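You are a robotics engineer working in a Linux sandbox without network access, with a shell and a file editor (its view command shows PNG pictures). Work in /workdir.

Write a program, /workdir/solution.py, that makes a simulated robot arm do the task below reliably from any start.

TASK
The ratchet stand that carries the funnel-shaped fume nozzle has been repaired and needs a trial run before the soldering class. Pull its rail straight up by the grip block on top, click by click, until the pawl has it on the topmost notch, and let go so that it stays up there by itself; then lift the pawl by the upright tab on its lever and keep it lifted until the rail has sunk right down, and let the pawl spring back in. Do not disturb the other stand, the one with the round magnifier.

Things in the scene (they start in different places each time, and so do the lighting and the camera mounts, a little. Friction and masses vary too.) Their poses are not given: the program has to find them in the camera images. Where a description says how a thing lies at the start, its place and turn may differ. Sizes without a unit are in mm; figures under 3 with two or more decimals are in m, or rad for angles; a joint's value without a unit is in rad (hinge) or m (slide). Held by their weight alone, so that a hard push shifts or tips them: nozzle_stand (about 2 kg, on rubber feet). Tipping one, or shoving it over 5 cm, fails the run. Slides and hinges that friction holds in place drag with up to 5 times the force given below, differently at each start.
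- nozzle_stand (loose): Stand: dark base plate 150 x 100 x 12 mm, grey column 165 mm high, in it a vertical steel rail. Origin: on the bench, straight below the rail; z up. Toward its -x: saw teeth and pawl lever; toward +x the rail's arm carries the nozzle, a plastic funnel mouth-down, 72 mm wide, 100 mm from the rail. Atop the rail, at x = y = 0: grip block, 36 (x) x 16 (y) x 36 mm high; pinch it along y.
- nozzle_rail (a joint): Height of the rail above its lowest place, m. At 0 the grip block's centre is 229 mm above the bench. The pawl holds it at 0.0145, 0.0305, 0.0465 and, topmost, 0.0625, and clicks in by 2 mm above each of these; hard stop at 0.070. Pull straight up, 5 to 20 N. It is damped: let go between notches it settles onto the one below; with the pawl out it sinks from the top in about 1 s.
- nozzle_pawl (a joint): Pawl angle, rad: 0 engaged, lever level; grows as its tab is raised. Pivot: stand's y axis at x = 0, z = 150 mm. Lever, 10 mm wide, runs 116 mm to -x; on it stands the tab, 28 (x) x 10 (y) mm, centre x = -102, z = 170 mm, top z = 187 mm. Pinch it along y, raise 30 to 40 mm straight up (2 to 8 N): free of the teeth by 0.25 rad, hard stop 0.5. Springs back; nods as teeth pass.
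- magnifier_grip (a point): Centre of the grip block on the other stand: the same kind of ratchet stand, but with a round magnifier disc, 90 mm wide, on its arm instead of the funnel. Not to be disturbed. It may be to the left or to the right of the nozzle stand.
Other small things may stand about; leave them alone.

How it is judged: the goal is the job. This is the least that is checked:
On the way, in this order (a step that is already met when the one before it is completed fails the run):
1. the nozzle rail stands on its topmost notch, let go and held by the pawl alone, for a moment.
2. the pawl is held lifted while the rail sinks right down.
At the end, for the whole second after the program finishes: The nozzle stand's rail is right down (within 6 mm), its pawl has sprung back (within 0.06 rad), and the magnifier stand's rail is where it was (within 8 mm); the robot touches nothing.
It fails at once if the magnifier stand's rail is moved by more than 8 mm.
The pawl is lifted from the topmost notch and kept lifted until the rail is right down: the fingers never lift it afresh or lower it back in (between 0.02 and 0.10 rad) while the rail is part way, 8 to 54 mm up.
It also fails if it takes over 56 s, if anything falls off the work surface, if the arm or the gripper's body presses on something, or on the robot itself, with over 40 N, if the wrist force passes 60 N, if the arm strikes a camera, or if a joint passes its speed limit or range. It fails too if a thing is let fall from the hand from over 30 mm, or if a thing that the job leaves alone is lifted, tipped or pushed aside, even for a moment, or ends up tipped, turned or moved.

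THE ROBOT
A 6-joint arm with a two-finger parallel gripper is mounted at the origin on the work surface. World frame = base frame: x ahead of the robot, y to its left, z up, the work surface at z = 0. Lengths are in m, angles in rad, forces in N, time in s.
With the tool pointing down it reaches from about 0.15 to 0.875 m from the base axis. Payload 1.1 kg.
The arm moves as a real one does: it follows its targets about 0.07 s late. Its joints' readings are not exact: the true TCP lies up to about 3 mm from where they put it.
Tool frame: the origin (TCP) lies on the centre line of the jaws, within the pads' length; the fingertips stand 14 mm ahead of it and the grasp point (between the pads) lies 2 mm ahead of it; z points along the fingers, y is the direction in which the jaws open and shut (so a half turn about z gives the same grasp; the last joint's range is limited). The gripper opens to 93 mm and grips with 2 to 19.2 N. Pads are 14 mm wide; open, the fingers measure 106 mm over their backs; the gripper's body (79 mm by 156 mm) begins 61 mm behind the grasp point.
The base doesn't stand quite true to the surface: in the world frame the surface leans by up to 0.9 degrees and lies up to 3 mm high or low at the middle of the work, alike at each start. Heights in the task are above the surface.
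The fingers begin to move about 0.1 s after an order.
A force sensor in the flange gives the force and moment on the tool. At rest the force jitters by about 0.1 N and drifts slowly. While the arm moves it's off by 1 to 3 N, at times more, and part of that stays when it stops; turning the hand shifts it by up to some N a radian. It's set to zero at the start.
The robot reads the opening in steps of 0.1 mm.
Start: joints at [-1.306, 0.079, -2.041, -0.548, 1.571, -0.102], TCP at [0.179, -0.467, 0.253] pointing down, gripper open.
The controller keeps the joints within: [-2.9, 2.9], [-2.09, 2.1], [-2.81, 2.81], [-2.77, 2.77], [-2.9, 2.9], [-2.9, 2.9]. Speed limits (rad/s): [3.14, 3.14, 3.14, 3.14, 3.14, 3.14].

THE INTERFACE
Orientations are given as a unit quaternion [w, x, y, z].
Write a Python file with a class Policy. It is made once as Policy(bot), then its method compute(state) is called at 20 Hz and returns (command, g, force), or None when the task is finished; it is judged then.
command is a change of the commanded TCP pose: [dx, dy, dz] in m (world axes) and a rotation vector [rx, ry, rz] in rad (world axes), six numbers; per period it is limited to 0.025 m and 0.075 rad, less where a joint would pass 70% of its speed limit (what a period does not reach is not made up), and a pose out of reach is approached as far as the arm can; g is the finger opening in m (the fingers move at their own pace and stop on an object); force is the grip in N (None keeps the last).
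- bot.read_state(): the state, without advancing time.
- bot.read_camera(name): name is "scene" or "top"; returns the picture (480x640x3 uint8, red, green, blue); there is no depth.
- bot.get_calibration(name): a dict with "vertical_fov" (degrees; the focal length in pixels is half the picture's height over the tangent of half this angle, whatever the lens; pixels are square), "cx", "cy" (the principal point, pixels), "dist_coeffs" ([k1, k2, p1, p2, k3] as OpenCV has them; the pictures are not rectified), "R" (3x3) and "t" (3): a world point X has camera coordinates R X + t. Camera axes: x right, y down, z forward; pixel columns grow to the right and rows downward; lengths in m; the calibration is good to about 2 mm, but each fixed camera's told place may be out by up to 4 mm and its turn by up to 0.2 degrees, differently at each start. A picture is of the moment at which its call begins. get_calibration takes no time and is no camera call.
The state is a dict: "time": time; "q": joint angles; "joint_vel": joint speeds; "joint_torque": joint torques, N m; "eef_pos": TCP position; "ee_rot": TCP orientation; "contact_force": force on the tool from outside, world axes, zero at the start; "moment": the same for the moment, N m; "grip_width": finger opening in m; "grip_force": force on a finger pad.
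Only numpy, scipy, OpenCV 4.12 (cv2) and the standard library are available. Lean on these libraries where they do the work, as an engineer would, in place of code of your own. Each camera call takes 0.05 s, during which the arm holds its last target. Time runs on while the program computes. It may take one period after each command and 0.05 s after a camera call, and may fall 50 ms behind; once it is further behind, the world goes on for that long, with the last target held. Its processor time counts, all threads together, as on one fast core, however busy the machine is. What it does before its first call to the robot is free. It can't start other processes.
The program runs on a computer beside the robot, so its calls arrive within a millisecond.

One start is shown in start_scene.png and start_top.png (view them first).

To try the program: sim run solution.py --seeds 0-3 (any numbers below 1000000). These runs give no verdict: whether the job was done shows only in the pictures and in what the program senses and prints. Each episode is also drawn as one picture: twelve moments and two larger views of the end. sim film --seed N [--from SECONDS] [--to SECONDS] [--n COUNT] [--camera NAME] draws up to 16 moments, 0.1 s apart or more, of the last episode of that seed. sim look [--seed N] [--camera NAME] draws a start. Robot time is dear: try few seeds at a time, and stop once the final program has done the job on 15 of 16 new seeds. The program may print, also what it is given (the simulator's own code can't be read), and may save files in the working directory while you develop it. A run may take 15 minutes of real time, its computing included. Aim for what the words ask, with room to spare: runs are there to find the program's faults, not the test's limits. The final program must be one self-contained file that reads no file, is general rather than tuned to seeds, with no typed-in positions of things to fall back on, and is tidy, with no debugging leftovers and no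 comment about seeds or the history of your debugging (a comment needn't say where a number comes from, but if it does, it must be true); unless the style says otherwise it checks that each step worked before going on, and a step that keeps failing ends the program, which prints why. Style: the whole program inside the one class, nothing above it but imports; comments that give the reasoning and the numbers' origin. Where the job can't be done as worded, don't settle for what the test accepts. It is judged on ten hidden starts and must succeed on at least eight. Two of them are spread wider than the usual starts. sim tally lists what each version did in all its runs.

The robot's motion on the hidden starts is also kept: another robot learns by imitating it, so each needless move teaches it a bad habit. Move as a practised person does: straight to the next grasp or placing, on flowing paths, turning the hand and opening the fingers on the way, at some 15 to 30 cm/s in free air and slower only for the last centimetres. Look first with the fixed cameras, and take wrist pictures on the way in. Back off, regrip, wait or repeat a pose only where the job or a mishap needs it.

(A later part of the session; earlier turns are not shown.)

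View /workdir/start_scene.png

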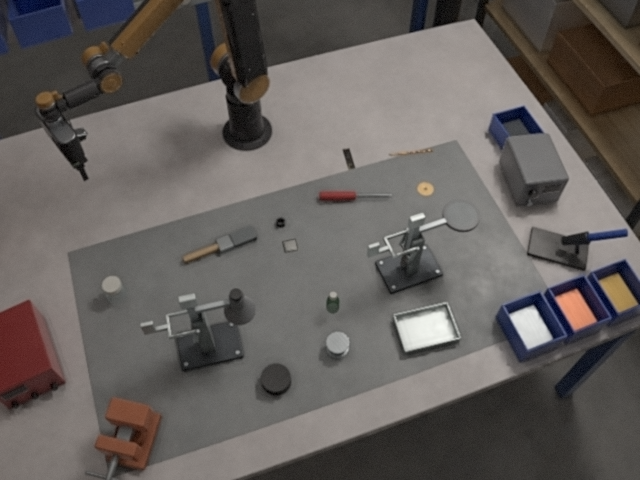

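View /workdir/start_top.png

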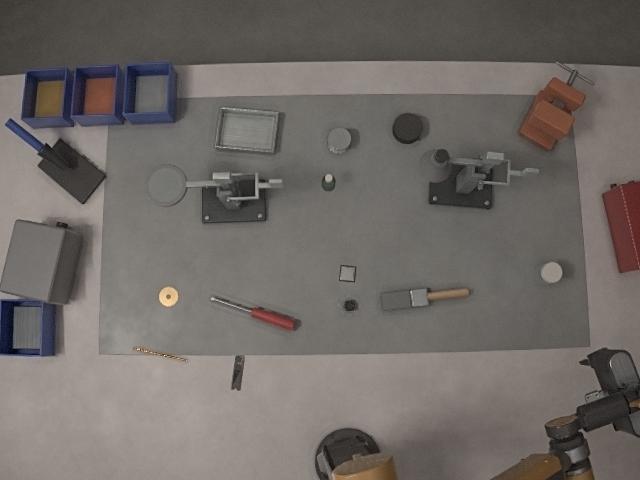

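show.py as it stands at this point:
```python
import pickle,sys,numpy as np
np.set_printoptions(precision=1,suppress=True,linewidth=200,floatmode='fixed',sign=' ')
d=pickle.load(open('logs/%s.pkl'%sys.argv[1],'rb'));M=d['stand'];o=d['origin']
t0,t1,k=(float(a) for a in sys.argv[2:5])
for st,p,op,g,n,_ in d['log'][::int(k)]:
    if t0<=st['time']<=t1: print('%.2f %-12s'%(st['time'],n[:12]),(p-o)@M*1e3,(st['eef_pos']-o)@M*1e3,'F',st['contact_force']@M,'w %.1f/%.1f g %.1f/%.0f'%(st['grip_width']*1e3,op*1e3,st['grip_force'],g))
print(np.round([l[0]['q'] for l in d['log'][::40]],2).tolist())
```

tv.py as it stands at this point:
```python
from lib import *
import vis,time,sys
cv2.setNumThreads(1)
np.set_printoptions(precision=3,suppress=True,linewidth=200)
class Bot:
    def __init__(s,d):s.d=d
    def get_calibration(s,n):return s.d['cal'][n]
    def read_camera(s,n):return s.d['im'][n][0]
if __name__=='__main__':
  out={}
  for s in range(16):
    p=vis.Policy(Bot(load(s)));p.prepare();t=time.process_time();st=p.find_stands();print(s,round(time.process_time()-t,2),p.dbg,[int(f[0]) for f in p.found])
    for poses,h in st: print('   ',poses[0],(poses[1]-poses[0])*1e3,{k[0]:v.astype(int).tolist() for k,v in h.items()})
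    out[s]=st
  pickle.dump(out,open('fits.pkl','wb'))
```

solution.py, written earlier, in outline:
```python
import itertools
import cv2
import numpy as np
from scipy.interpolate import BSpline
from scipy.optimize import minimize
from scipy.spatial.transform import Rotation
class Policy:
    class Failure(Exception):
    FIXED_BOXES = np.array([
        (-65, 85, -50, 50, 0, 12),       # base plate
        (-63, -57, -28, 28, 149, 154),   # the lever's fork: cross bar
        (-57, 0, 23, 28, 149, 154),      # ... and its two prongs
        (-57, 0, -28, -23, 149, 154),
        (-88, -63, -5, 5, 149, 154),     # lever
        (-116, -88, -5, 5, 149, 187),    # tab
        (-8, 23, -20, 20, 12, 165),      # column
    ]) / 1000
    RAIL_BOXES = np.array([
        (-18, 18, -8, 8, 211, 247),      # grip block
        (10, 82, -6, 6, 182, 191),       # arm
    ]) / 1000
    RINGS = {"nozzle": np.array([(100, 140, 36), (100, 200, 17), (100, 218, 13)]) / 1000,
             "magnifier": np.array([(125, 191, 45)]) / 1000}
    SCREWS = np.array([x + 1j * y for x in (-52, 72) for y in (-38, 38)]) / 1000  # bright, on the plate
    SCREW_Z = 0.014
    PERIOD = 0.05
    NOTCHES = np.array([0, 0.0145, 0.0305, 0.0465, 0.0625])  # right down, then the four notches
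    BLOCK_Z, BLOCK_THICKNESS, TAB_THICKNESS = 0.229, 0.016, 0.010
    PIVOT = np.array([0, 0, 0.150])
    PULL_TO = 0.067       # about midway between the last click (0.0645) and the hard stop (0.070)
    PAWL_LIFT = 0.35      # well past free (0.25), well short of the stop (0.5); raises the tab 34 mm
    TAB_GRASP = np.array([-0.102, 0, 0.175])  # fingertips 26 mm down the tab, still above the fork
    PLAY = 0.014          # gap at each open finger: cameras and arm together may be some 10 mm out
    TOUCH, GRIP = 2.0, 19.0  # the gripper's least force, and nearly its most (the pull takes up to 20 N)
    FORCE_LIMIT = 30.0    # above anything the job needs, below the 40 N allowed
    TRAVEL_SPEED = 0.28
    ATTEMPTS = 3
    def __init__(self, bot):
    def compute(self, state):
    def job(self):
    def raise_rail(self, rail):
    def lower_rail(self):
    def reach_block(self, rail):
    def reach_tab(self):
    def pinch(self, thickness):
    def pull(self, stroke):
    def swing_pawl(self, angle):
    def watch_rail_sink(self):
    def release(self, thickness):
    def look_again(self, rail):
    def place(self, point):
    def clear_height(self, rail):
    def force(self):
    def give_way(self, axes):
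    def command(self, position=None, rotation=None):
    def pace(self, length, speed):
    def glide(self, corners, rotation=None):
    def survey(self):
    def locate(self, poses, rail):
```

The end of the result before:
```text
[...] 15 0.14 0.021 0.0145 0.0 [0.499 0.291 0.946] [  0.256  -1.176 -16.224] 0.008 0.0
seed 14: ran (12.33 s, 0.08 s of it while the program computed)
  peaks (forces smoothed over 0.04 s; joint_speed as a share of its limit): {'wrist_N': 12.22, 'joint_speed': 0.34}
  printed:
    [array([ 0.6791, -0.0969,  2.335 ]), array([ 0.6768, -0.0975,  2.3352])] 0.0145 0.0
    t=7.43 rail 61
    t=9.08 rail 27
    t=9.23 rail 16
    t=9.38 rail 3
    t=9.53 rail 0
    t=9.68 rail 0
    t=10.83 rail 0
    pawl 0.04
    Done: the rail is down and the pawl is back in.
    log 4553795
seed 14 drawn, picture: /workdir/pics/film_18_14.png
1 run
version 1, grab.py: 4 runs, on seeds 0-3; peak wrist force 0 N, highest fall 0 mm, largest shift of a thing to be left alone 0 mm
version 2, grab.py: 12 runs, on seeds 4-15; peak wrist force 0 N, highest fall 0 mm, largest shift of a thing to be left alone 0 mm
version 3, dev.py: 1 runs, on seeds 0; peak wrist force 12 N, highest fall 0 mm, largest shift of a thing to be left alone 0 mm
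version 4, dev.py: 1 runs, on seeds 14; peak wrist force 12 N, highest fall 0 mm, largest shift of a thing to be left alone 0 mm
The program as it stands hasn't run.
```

View /workdir/pics/film_18_14.png

```bash
cd /workdir; python3 show.py 4553795 3.0 10.9 1 | awk 'NR<65 || NR>88 || NR%3==0'
cat > t15.py <<'E'
from tv import *
import solution,proto
Bot.read_state=lambda s:s.d['st']
rows=[]
for s in (15,7):
  d=load(s);p=solution.Policy(Bot(d));p.survey()
  rows.append(np.hstack([proto.draw(d,n,c['pose'],'f',14.5,S=6) for n,c in p.cams.items()]))
cv2.imwrite('z.png',np.vstack(rows))
E
python3 t15.py
```

View /workdir/z.png

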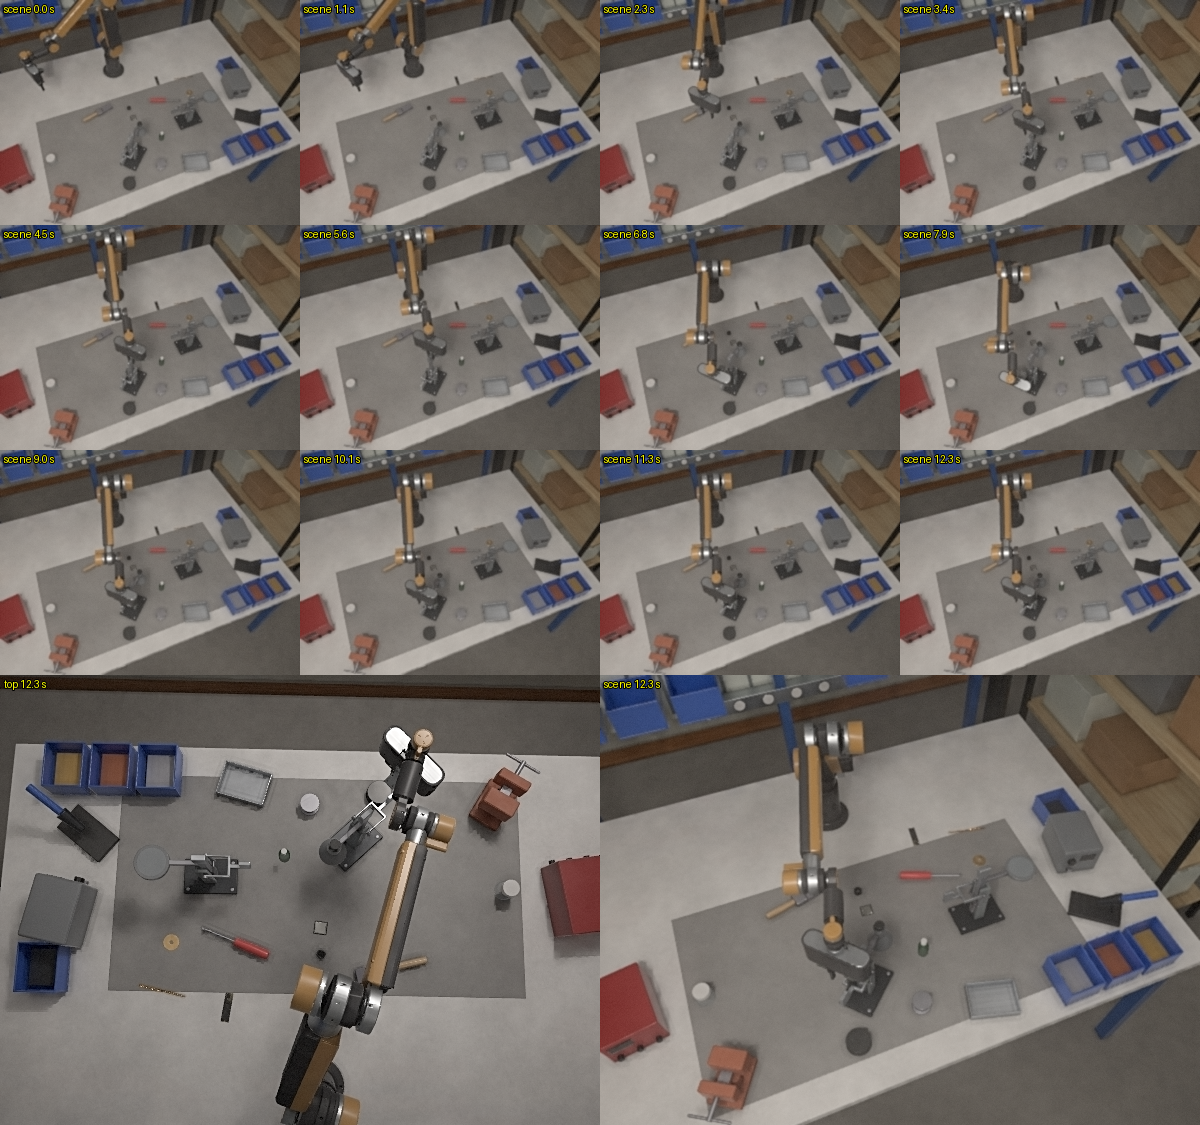

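```text
3.03 raise_rail/r [ -0.0   7.4 266.1] [   0.1    6.6  283.0] F [-0.1  0.5 -0.7] w 44.0/44.0 g 0.0/19
3.08 raise_rail/r [ -0.0   7.4 261.3] [   0.1    6.6  277.0] F [ 0.0  0.5 -0.4] w 44.0/44.0 g 0.0/19
3.13 raise_rail/r [ -0.0   7.4 257.2] [   0.0    6.6  271.4] F [-0.2 -0.4  0.2] w 44.0/44.0 g 0.0/19
3.18 raise_rail/r [ -0.0   7.4 253.7] [   0.0    6.6  266.0] F [ 0.1 -0.9 -0.1] w 44.0/44.0 g 0.0/19
3.23 raise_rail/r [ -0.0   7.4 250.8] [   0.1    6.7  261.1] F [ 0.4 -0.3 -0.2] w 44.0/44.0 g 0.0/19
3.28 raise_rail/r [ -0.0   7.4 248.6] [   0.1    6.7  256.9] F [-0.1 -0.4 -0.2] w 44.0/44.0 g 0.0/19
3.33 raise_rail/r [ -0.0   7.4 246.9] [   0.0    6.8  253.4] F [-0.1 -0.1  0.2] w 44.0/44.0 g 0.0/19
3.38 raise_rail/r [ -0.0   7.4 245.9] [ -0.1   7.0 250.7] F [ 0.5 -0.6  0.1] w 44.0/44.0 g 0.0/19
3.43 raise_rail/r [ -0.0   7.4 245.5] [ -0.2   7.1 248.7] F [ 0.2 -0.7  0.0] w 44.0/44.0 g 0.0/19
3.48 raise_rail/p [ -0.0   7.4 245.5] [ -0.3   7.3 247.3] F [-0.3 -0.2 -0.0] w 44.0/41.0 g 0.0/2
3.53 raise_rail/p [ -0.0   7.4 245.5] [ -0.4   7.4 246.7] F [-0.6 -0.0  0.3] w 44.0/38.0 g 0.0/2
3.58 raise_rail/p [ -0.0   7.4 245.5] [ -0.5   7.5 246.6] F [-0.1 -0.1 -0.1] w 44.0/35.0 g 0.0/2
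3.63 raise_rail/p [ -0.0   7.4 245.5] [ -0.6   7.5 246.6] F [ 0.2  0.1 -0.1] w 42.1/32.0 g 0.0/2
3.68 raise_rail/p [ -0.0   7.4 245.5] [ -0.6   7.5 246.6] F [-0.3 -0.0 -0.0] w 39.5/29.0 g 0.0/2
3.73 raise_rail/p [ -0.0   7.4 245.5] [ -0.6   7.6 246.6] F [-0.1  0.1  0.3] w 36.6/26.0 g 0.0/2
3.78 raise_rail/p [ -0.0   7.4 245.5] [ -0.6   7.6 246.6] F [ 0.4  0.0  0.0] w 33.7/23.0 g 0.0/2
3.83 raise_rail/p [ -0.0   5.4 245.5] [ -0.6   7.5 246.6] F [-0.3 -2.0 -0.6] w 30.7/20.0 g 0.8/2
3.88 raise_rail/p [ -0.0   3.4 245.5] [ -0.6   7.1 246.8] F [-0.1 -3.5  1.3] w 27.7/17.0 g 1.8/2
3.93 raise_rail/p [ -0.0   1.6 245.5] [ -0.7   6.1 246.8] F [ 0.7 -3.6  0.5] w 25.1/14.0 g 1.7/2
3.98 raise_rail/p [ -0.0   1.2 245.5] [ -0.7   4.3 246.8] F [ 0.4 -3.4  1.0] w 22.1/11.0 g 1.8/2
4.03 raise_rail/p [ -0.0   0.7 245.5] [ -0.6   2.3 246.7] F [-0.1 -3.8  1.3] w 19.3/8.0 g 1.9/2
4.08 raise_rail/p [ -0.0   0.6 245.5] [ -0.6   1.1 246.7] F [-0.0 -4.0  1.3] w 17.0/5.0 g 2.0/2
4.13 raise_rail/p [ -0.0   0.4 245.5] [ -0.6   0.7 246.7] F [ 0.1 -3.9  1.3] w 16.0/0.0 g 2.0/19
4.18 raise_rail/p [ -0.0   0.2 245.5] [ -0.6   0.5 246.7] F [ 0.3 -3.9  2.0] w 15.9/0.0 g 19.0/19
4.23 raise_rail/p [ -0.0  -0.1 245.5] [ -0.6   0.5 246.7] F [-0.2 -3.7  1.6] w 15.9/0.0 g 19.0/19
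4.28 raise_rail/p [ -0.0  -0.2 246.3] [ -0.6   0.4 246.6] F [-0.0 -3.8  1.9] w 15.9/0.0 g 19.0/19
4.33 raise_rail/p [  0.0  -0.4 248.1] [ -0.7   0.3 246.6] F [ 0.3 -3.7  1.5] w 15.9/0.0 g 19.0/19
4.38 raise_rail/p [  0.0  -0.6 250.1] [ -0.6   0.4 246.7] F [-0.5 -4.0 -0.5] w 15.9/0.0 g 19.0/19
4.43 raise_rail/p [ -0.2  -0.8 252.1] [ -0.5   0.5 246.8] F [-2.4 -4.1 -3.5] w 15.9/0.0 g 19.0/19
4.48 raise_rail/p [ -0.3  -1.0 254.0] [ -0.2   0.8 246.9] F [-2.1 -3.1 -6.1] w 15.9/0.0 g 19.0/19
4.53 raise_rail/p [ -0.4  -1.1 256.0] [ -0.0   0.9 247.2] F [-2.7 -2.6 -7.4] w 15.9/0.0 g 19.0/19
4.58 raise_rail/p [ -0.6  -1.2 258.0] [ -0.1   0.9 248.6] F [-1.9 -2.7 -7.8] w 15.9/0.0 g 19.0/19
4.63 raise_rail/p [ -0.7  -1.3 259.9] [ -0.0   0.9 250.2] F [ -2.0  -2.1 -11.7] w 15.9/0.0 g 19.0/19
4.68 raise_rail/p [ -0.7  -1.4 261.9] [   0.1    1.0  251.9] F [ -2.0  -1.1 -12.3] w 15.9/0.0 g 19.0/19
4.73 raise_rail/p [ -0.7  -1.4 263.8] [ -0.1   0.9 254.1] F [ -1.1  -1.0 -12.8] w 15.9/0.0 g 19.0/19
4.78 raise_rail/p [ -0.7  -1.4 265.8] [ -0.1   0.8 256.6] F [  0.2   0.1 -12.0] w 15.9/0.0 g 19.0/19
4.83 raise_rail/p [ -0.6  -1.3 267.8] [ -0.3   0.6 259.7] F [  2.0   1.5 -10.8] w 15.9/0.0 g 19.0/19
4.88 raise_rail/p [ -0.5  -1.2 269.7] [ -0.4   0.3 263.0] F [ 3.4  1.7 -8.8] w 15.9/0.0 g 19.0/19
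4.93 raise_rail/p [ -0.4  -1.1 271.7] [ -0.6   0.1 266.1] F [  1.5   1.0 -11.6] w 15.9/0.0 g 19.0/19
4.98 raise_rail/p [ -0.4  -1.1 273.6] [ -0.5   0.2 268.1] F [  0.4   2.0 -11.9] w 15.9/0.0 g 19.0/19
5.03 raise_rail/p [ -0.3  -1.0 275.6] [ -0.5   0.2 270.0] F [  0.3   1.7 -12.1] w 15.9/0.0 g 19.0/19
5.08 raise_rail/p [ -0.3  -1.0 277.6] [ -0.5   0.2 272.1] F [  0.1   1.4 -12.1] w 15.9/0.0 g 19.0/19
5.13 raise_rail/p [ -0.2  -1.0 279.5] [ -0.6   0.1 274.5] F [  1.3   1.8 -10.3] w 15.9/0.0 g 19.0/19
5.18 raise_rail/p [ -0.1  -0.8 281.5] [ -0.7  -0.1 277.2] F [ 2.7  2.4 -9.3] w 15.9/0.0 g 19.0/19
5.23 raise_rail/p [  0.1  -0.6 283.5] [ -0.8  -0.2 280.1] F [ 3.0  2.7 -7.8] w 15.9/0.0 g 19.0/19
5.28 raise_rail/p [  0.1  -0.6 285.4] [ -0.8  -0.2 282.2] F [  1.0   1.5 -11.2] w 15.9/0.0 g 19.0/19
5.33 raise_rail/p [  0.1  -0.5 287.4] [ -0.6   0.0 283.7] F [ -1.0   2.1 -12.2] w 15.9/0.0 g 19.0/19
5.38 raise_rail/p [  0.0  -0.4 289.3] [ -0.5   0.0 285.3] F [ -1.5   2.0 -12.3] w 15.9/0.0 g 19.0/19
5.43 raise_rail/p [ -0.0  -0.4 291.3] [ -0.5  -0.0 287.1] F [ -0.7   1.9 -12.4] w 15.9/0.0 g 19.0/19
5.48 raise_rail/p [ -0.1  -0.3 293.3] [ -0.5  -0.0 289.1] F [ -0.9   2.2 -11.6] w 15.9/0.0 g 19.0/19
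5.53 raise_rail/p [ -0.1  -0.2 295.2] [ -0.7  -0.1 291.5] F [ -0.4   2.5 -10.1] w 15.9/0.0 g 19.0/19
5.58 raise_rail/p [ -0.1  -0.2 296.7] [ -0.8  -0.2 294.2] F [-0.0  2.1 -9.0] w 15.9/0.0 g 19.0/19
5.63 raise_rail/p [ -0.1  -0.1 297.7] [ -0.9  -0.3 296.8] F [ 0.0  1.8 -8.9] w 15.9/0.0 g 19.1/19
5.68 raise_rail/p [   0.0    0.0  298.0] [ -0.8  -0.3 298.7] F [ 0.4  3.1 -7.7] w 15.9/0.0 g 19.1/19
5.73 raise_rail/r [   0.0    0.0  298.0] [ -0.8  -0.3 300.0] F [-0.0  2.6 -7.0] w 15.9/44.0 g 19.1/19
5.78 raise_rail/r [   0.0    0.0  298.0] [ -0.8  -0.2 300.6] F [ 0.2  3.1 -6.7] w 15.9/44.0 g 19.1/19
5.83 raise_rail/r [   0.0    0.0  298.0] [ -0.8  -0.2 300.7] F [-0.3  3.0 -6.0] w 15.9/44.0 g 19.1/19
5.88 raise_rail/r [   0.0    0.0  298.0] [ -1.1  -1.4 302.4] F [ 0.6 -0.6 -0.5] w 22.3/44.0 g 0.0/19
5.93 raise_rail/r [ -0.8  -0.0 298.0] [ -1.6  -1.8 304.1] F [-0.2 -0.2 -0.2] w 34.0/38.0 g 0.0/19
5.98 raise_rail/r [ -3.1   0.0 297.8] [ -1.6  -1.8 304.2] F [-0.5 -0.5 -0.1] w 40.5/38.0 g 0.0/19
6.03 raise_rail/r [ -6.9  -0.0 297.6] [ -1.5  -1.5 304.1] F [ 0.0  0.1 -0.1] w 42.7/38.0 g 0.0/19
6.08 raise_rail/r [-12.2   0.0 297.1] [ -2.9  -1.5 304.1] F [ 0.6 -0.3  0.2] w 40.0/38.0 g 0.0/19
6.13 raise_rail/r [-19.0  -0.0 296.5] [ -6.0  -1.4 303.7] F [ 0.9 -0.4 -0.1] w 38.7/38.0 g 0.0/19
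6.18 raise_rail/r [-27.2   0.0 295.4] [-10.7  -1.3 302.9] F [ 0.8 -0.8 -0.8] w 38.2/38.0 g 0.0/19
6.28 raise_rail/r [-47.8  -0.0 291.3] [-24.9  -1.3 301.3] F [ 1.5 -0.4  0.1] w 38.0/38.0 g 0.0/19
6.43 raise_rail/r [-82.5  -0.0 276.9] [-56.6  -1.3 295.2] F [ 0.3 -0.6  1.0] w 38.0/38.0 g 0.0/19
6.58 raise_rail/r [-104.5    0.0  253.1] [-89.8  -0.8 277.4] F [-0.4 -0.2  0.7] w 38.0/38.0 g 0.0/19
6.73 raise_rail/r [-111.4    0.0  227.0] [-108.5   -0.4  250.8] F [ 0.2 -0.5  0.0] w 38.0/38.0 g 0.0/19
6.88 raise_rail/r [-110.2   -0.0  205.5] [-112.9   -0.4  224.7] F [-0.2 -0.0 -0.8] w 38.0/38.0 g 0.0/19
7.03 raise_rail/r [-106.8    0.0  189.8] [-110.4   -0.3  203.7] F [ 0.4 -0.3 -1.2] w 38.0/38.0 g 0.0/19
7.18 raise_rail/r [-103.7   -0.0  179.9] [-107.0   -0.2  189.6] F [-0.4 -0.2 -0.3] w 38.0/38.0 g 0.0/19
7.33 raise_rail/r [-102.1   -0.0  175.3] [-104.3    0.7  179.7] F [ 0.1  0.0  0.0] w 38.0/38.0 g 0.0/19
7.43 lower_rail/p [-102.0   -0.0  175.0] [-103.3    1.2  176.0] F [ 0.3  0.2 -0.7] w 38.0/35.0 g 0.0/2
7.58 lower_rail/p [-102.0   -0.0  175.0] [-103.0    0.9  175.3] F [ 0.0 -0.2 -0.1] w 38.0/32.0 g 0.0/2
7.63 lower_rail/p [-102.0   -0.0  175.0] [-102.9    0.7  175.3] F [ 0.6 -0.0 -0.4] w 38.0/29.0 g 0.0/2
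7.68 lower_rail/p [-102.0   -0.0  175.0] [-102.8    0.6  175.3] F [ 0.0  0.2 -0.3] w 36.1/26.0 g 0.0/2
7.73 lower_rail/p [-102.0   -0.0  175.0] [-102.7    0.5  175.3] F [ 0.4  0.2 -0.3] w 33.5/23.0 g 0.0/2
7.78 lower_rail/p [-102.0   -0.0  175.0] [-102.7    0.4  175.3] F [-0.1 -0.0 -0.3] w 30.6/20.0 g 0.0/2
7.83 lower_rail/p [-102.0   -0.0  175.0] [-102.6    0.4  175.3] F [ 0.3  0.5 -0.2] w 27.6/17.0 g 0.0/2
7.88 lower_rail/p [-102.0   -0.0  175.0] [-102.6    0.3  175.3] F [ 0.4  0.0 -0.3] w 24.7/14.0 g 0.0/2
7.93 lower_rail/p [-102.0   -0.0  175.0] [-102.6    0.3  175.5] F [ 0.3 -0.1 -0.2] w 21.6/11.0 g 0.0/2
7.98 lower_rail/p [-102.0   -0.0  175.0] [-102.6    0.3  175.7] F [ 0.0 -0.3 -0.3] w 18.7/8.0 g 0.0/2
8.03 lower_rail/p [-102.0   -0.0  175.0] [-102.6    0.3  175.8] F [ 0.5 -0.4 -0.1] w 15.7/5.0 g 0.0/2
8.08 lower_rail/p [-102.0   -0.0  175.0] [-102.6    0.3  175.9] F [ 0.1 -0.3 -0.1] w 12.6/2.0 g 0.0/2
8.13 lower_rail/p [-102.0   -0.0  175.0] [-102.6    0.2  175.8] F [ 0.3 -0.8  0.0] w 10.0/0.0 g 2.1/19
8.18 lower_rail/p [-102.0   -0.0  175.0] [-102.6    0.2  175.9] F [-0.2 -0.8 -0.6] w 9.9/0.0 g 19.0/19
8.23 lower_rail/p [-102.0   -0.0  175.0] [-102.6    0.2  175.8] F [-0.2 -0.4 -0.4] w 9.9/0.0 g 19.0/19
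8.28 lower_rail/s [-101.8   -0.0  175.7] [-102.6    0.2  175.8] F [-0.1 -0.5 -0.2] w 9.9/0.0 g 19.0/19
8.33 lower_rail/s [-101.3    0.0  177.8] [-102.6    0.2  175.8] F [-0.0 -0.1  0.5] w 9.9/0.0 g 19.0/19
8.38 lower_rail/s [-100.5   -0.0  180.6] [-102.6    0.2  175.9] F [ 0.3 -0.7  0.4] w 9.9/0.0 g 19.0/19
8.43 lower_rail/s [-99.6  -0.1 183.4] [-102.3    0.3  176.4] F [-1.8 -1.7 -1.2] w 9.9/0.0 g 19.0/19
8.48 lower_rail/s [-98.7  -0.1 186.2] [-101.6    0.3  178.4] F [-1.9 -2.0 -1.1] w 9.9/0.0 g 19.0/19
8.53 lower_rail/s [-97.7  -0.2 188.9] [-100.5    0.2  181.5] F [-1.4 -1.1 -2.3] w 9.9/0.0 g 19.0/19
8.58 lower_rail/s [-96.5  -0.2 191.6] [-99.3   0.2 184.6] F [-0.9 -1.1 -3.3] w 9.9/0.0 g 19.0/19
8.63 lower_rail/s [-95.3  -0.2 194.3] [-98.1   0.2 187.5] F [ 0.3 -0.2 -3.1] w 9.9/0.0 g 19.0/19
8.68 lower_rail/s [-94.1  -0.2 196.9] [-96.8   0.2 190.1] F [-0.8 -1.3 -3.5] w 9.9/0.0 g 19.0/19
8.73 lower_rail/s [-92.7  -0.3 199.5] [-95.6   0.2 192.5] F [-0.6 -1.7 -3.6] w 9.9/0.0 g 19.0/19
8.78 lower_rail/s [-91.3  -0.3 202.1] [-94.2   0.2 195.0] F [-0.3 -0.8 -3.7] w 9.9/0.0 g 19.0/19
8.83 lower_rail/s [-89.9  -0.3 204.4] [-92.8   0.2 197.4] F [-0.3 -1.3 -3.7] w 9.9/0.0 g 19.0/19
8.88 lower_rail/s [-88.8  -0.3 206.2] [-91.3   0.1 199.8] F [-0.5 -1.1 -4.4] w 9.9/0.0 g 19.0/19
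8.93 lower_rail/s [-87.9  -0.3 207.4] [-89.8   0.1 202.1] F [-0.3 -0.9 -5.0] w 9.9/0.0 g 19.0/19
8.98 lower_rail/s [-87.3  -0.3 208.1] [-88.4   0.1 204.1] F [-0.8 -1.5 -5.0] w 9.9/0.0 g 19.0/19
9.03 lower_rail/s [-87.1  -0.4 208.3] [-87.3   0.1 205.6] F [-0.7 -1.1 -5.1] w 9.9/0.0 g 19.0/19
9.08 lower_rail/w [-87.1  -0.4 208.3] [-86.6   0.1 206.5] F [-0.6 -0.6 -5.5] w 9.9/0.0 g 19.0/19
9.23 lower_rail/w [-87.1  -0.4 208.3] [-86.3   0.1 207.0] F [ 0.5 -0.3 -6.3] w 9.9/0.0 g 19.0/19
9.38 lower_rail/w [-87.1  -0.4 208.3] [-86.4   0.1 207.0] F [ 1.5 -0.6 -7.0] w 9.9/0.0 g 19.0/19
9.53 lower_rail/w [-87.1  -0.4 208.3] [-86.4   0.1 207.0] F [ 2.3 -0.4 -7.1] w 9.9/0.0 g 19.0/19
9.68 lower_rail/r [-87.1  -0.4 208.3] [-86.4   0.0 207.0] F [ 3.1 -0.1 -7.5] w 9.9/38.0 g 19.0/19
9.83 lower_rail/r [-87.1  -0.4 208.3] [-86.5   0.0 207.1] F [ 4.1  0.2 -8.7] w 9.9/38.0 g 19.0/19
9.88 lower_rail/r [-87.1  -0.4 208.3] [-86.6  -0.0 207.3] F [ 4.0  0.4 -9.0] w 9.9/38.0 g 19.0/19
9.93 lower_rail/r [-87.1  -0.4 208.3] [-88.8  -0.8 210.8] F [-0.1 -0.3 -0.2] w 16.3/38.0 g 0.0/19
9.98 lower_rail/g [-87.3  -0.4 209.1] [-90.0  -1.4 214.2] F [ 0.5 -0.2  0.4] w 27.9/38.0 g 0.0/19
10.03 lower_rail/g [-88.1  -0.4 211.2] [-90.4  -1.5 215.7] F [-0.1 -0.2 -0.4] w 34.5/38.0 g 0.0/19
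10.08 lower_rail/g [-89.2  -0.4 214.8] [-90.4  -1.4 216.1] F [-0.2 -0.4 -0.4] w 36.8/38.0 g 0.0/19
10.13 lower_rail/g [-90.9  -0.4 219.7] [-90.3  -1.0 216.4] F [ 0.2 -0.0 -0.7] w 37.5/38.0 g 0.0/19
10.18 lower_rail/g [-93.0  -0.4 226.0] [-90.8  -0.7 218.0] F [ 0.3 -0.0 -1.0] w 37.8/38.0 g 0.0/19
10.23 lower_rail/g [-95.2  -0.4 232.8] [-91.9  -0.5 221.4] F [ 0.5  0.2 -0.8] w 37.9/38.0 g 0.0/19
10.28 lower_rail/g [-97.3  -0.4 238.9] [-93.7  -0.4 226.7] F [ 0.4 -0.2 -1.0] w 37.9/38.0 g 0.0/19
10.33 lower_rail/g [-99.2  -0.4 244.5] [-96.0  -0.4 233.4] F [-0.3 -0.2 -0.5] w 37.9/38.0 g 0.0/19
10.38 lower_rail/g [-100.8   -0.4  249.5] [-98.3  -0.5 240.3] F [ 0.1  0.4 -0.7] w 38.0/38.0 g 0.0/19
10.43 lower_rail/g [-102.3   -0.4  253.9] [-100.4   -0.5  246.5] F [-0.7 -0.0  0.0] w 38.0/38.0 g 0.0/19
10.48 lower_rail/g [-103.5   -0.4  257.7] [-102.1   -0.4  251.7] F [ 0.1 -0.2 -0.2] w 38.0/38.0 g 0.0/19
10.53 lower_rail/g [-104.6   -0.4  260.9] [-103.4   -0.3  255.9] F [-0.3 -0.3  0.3] w 38.0/38.0 g 0.0/19
10.58 lower_rail/g [-105.5   -0.4  263.6] [-104.5   -0.2  259.7] F [-0.5 -0.7 -0.2] w 38.0/38.0 g 0.0/19
10.63 lower_rail/g [-106.2   -0.4  265.6] [-105.4   -0.2  263.0] F [ 0.1 -0.3 -0.3] w 38.0/38.0 g 0.0/19
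10.68 lower_rail/g [-106.7   -0.4  267.1] [-106.2   -0.1  265.8] F [ 0.4 -0.0 -0.1] w 38.0/38.0 g 0.0/19
10.73 lower_rail/g [-107.0   -0.4  268.0] [-106.9   -0.1  268.1] F [-0.2 -0.2 -0.7] w 38.0/38.0 g 0.0/19
10.78 lower_rail/g [-107.1   -0.4  268.3] [-107.3   -0.1  269.8] F [ 0.8 -0.1 -0.3] w 38.0/38.0 g 0.0/19
10.83              [-107.1   -0.4  268.3] [-107.6   -0.1  270.7] F [ 0.1 -0.1 -0.2] w 38.0/38.0 g 0.0/19
[[-1.31, 0.08, -2.04, -0.55, 1.57, -0.1], [-0.43, 0.17, -1.68, -0.29, 1.57, 0.46], [-0.21, 0.5, -1.49, -0.42, 1.57, 0.59], [-0.22, 0.48, -1.36, -0.26, 1.58, 0.58], [-0.33, 0.91, -0.89, 0.09, 1.73, 0.45], [-0.29, 0.7, -1.1, -0.23, 1.57, 0.52]]
```

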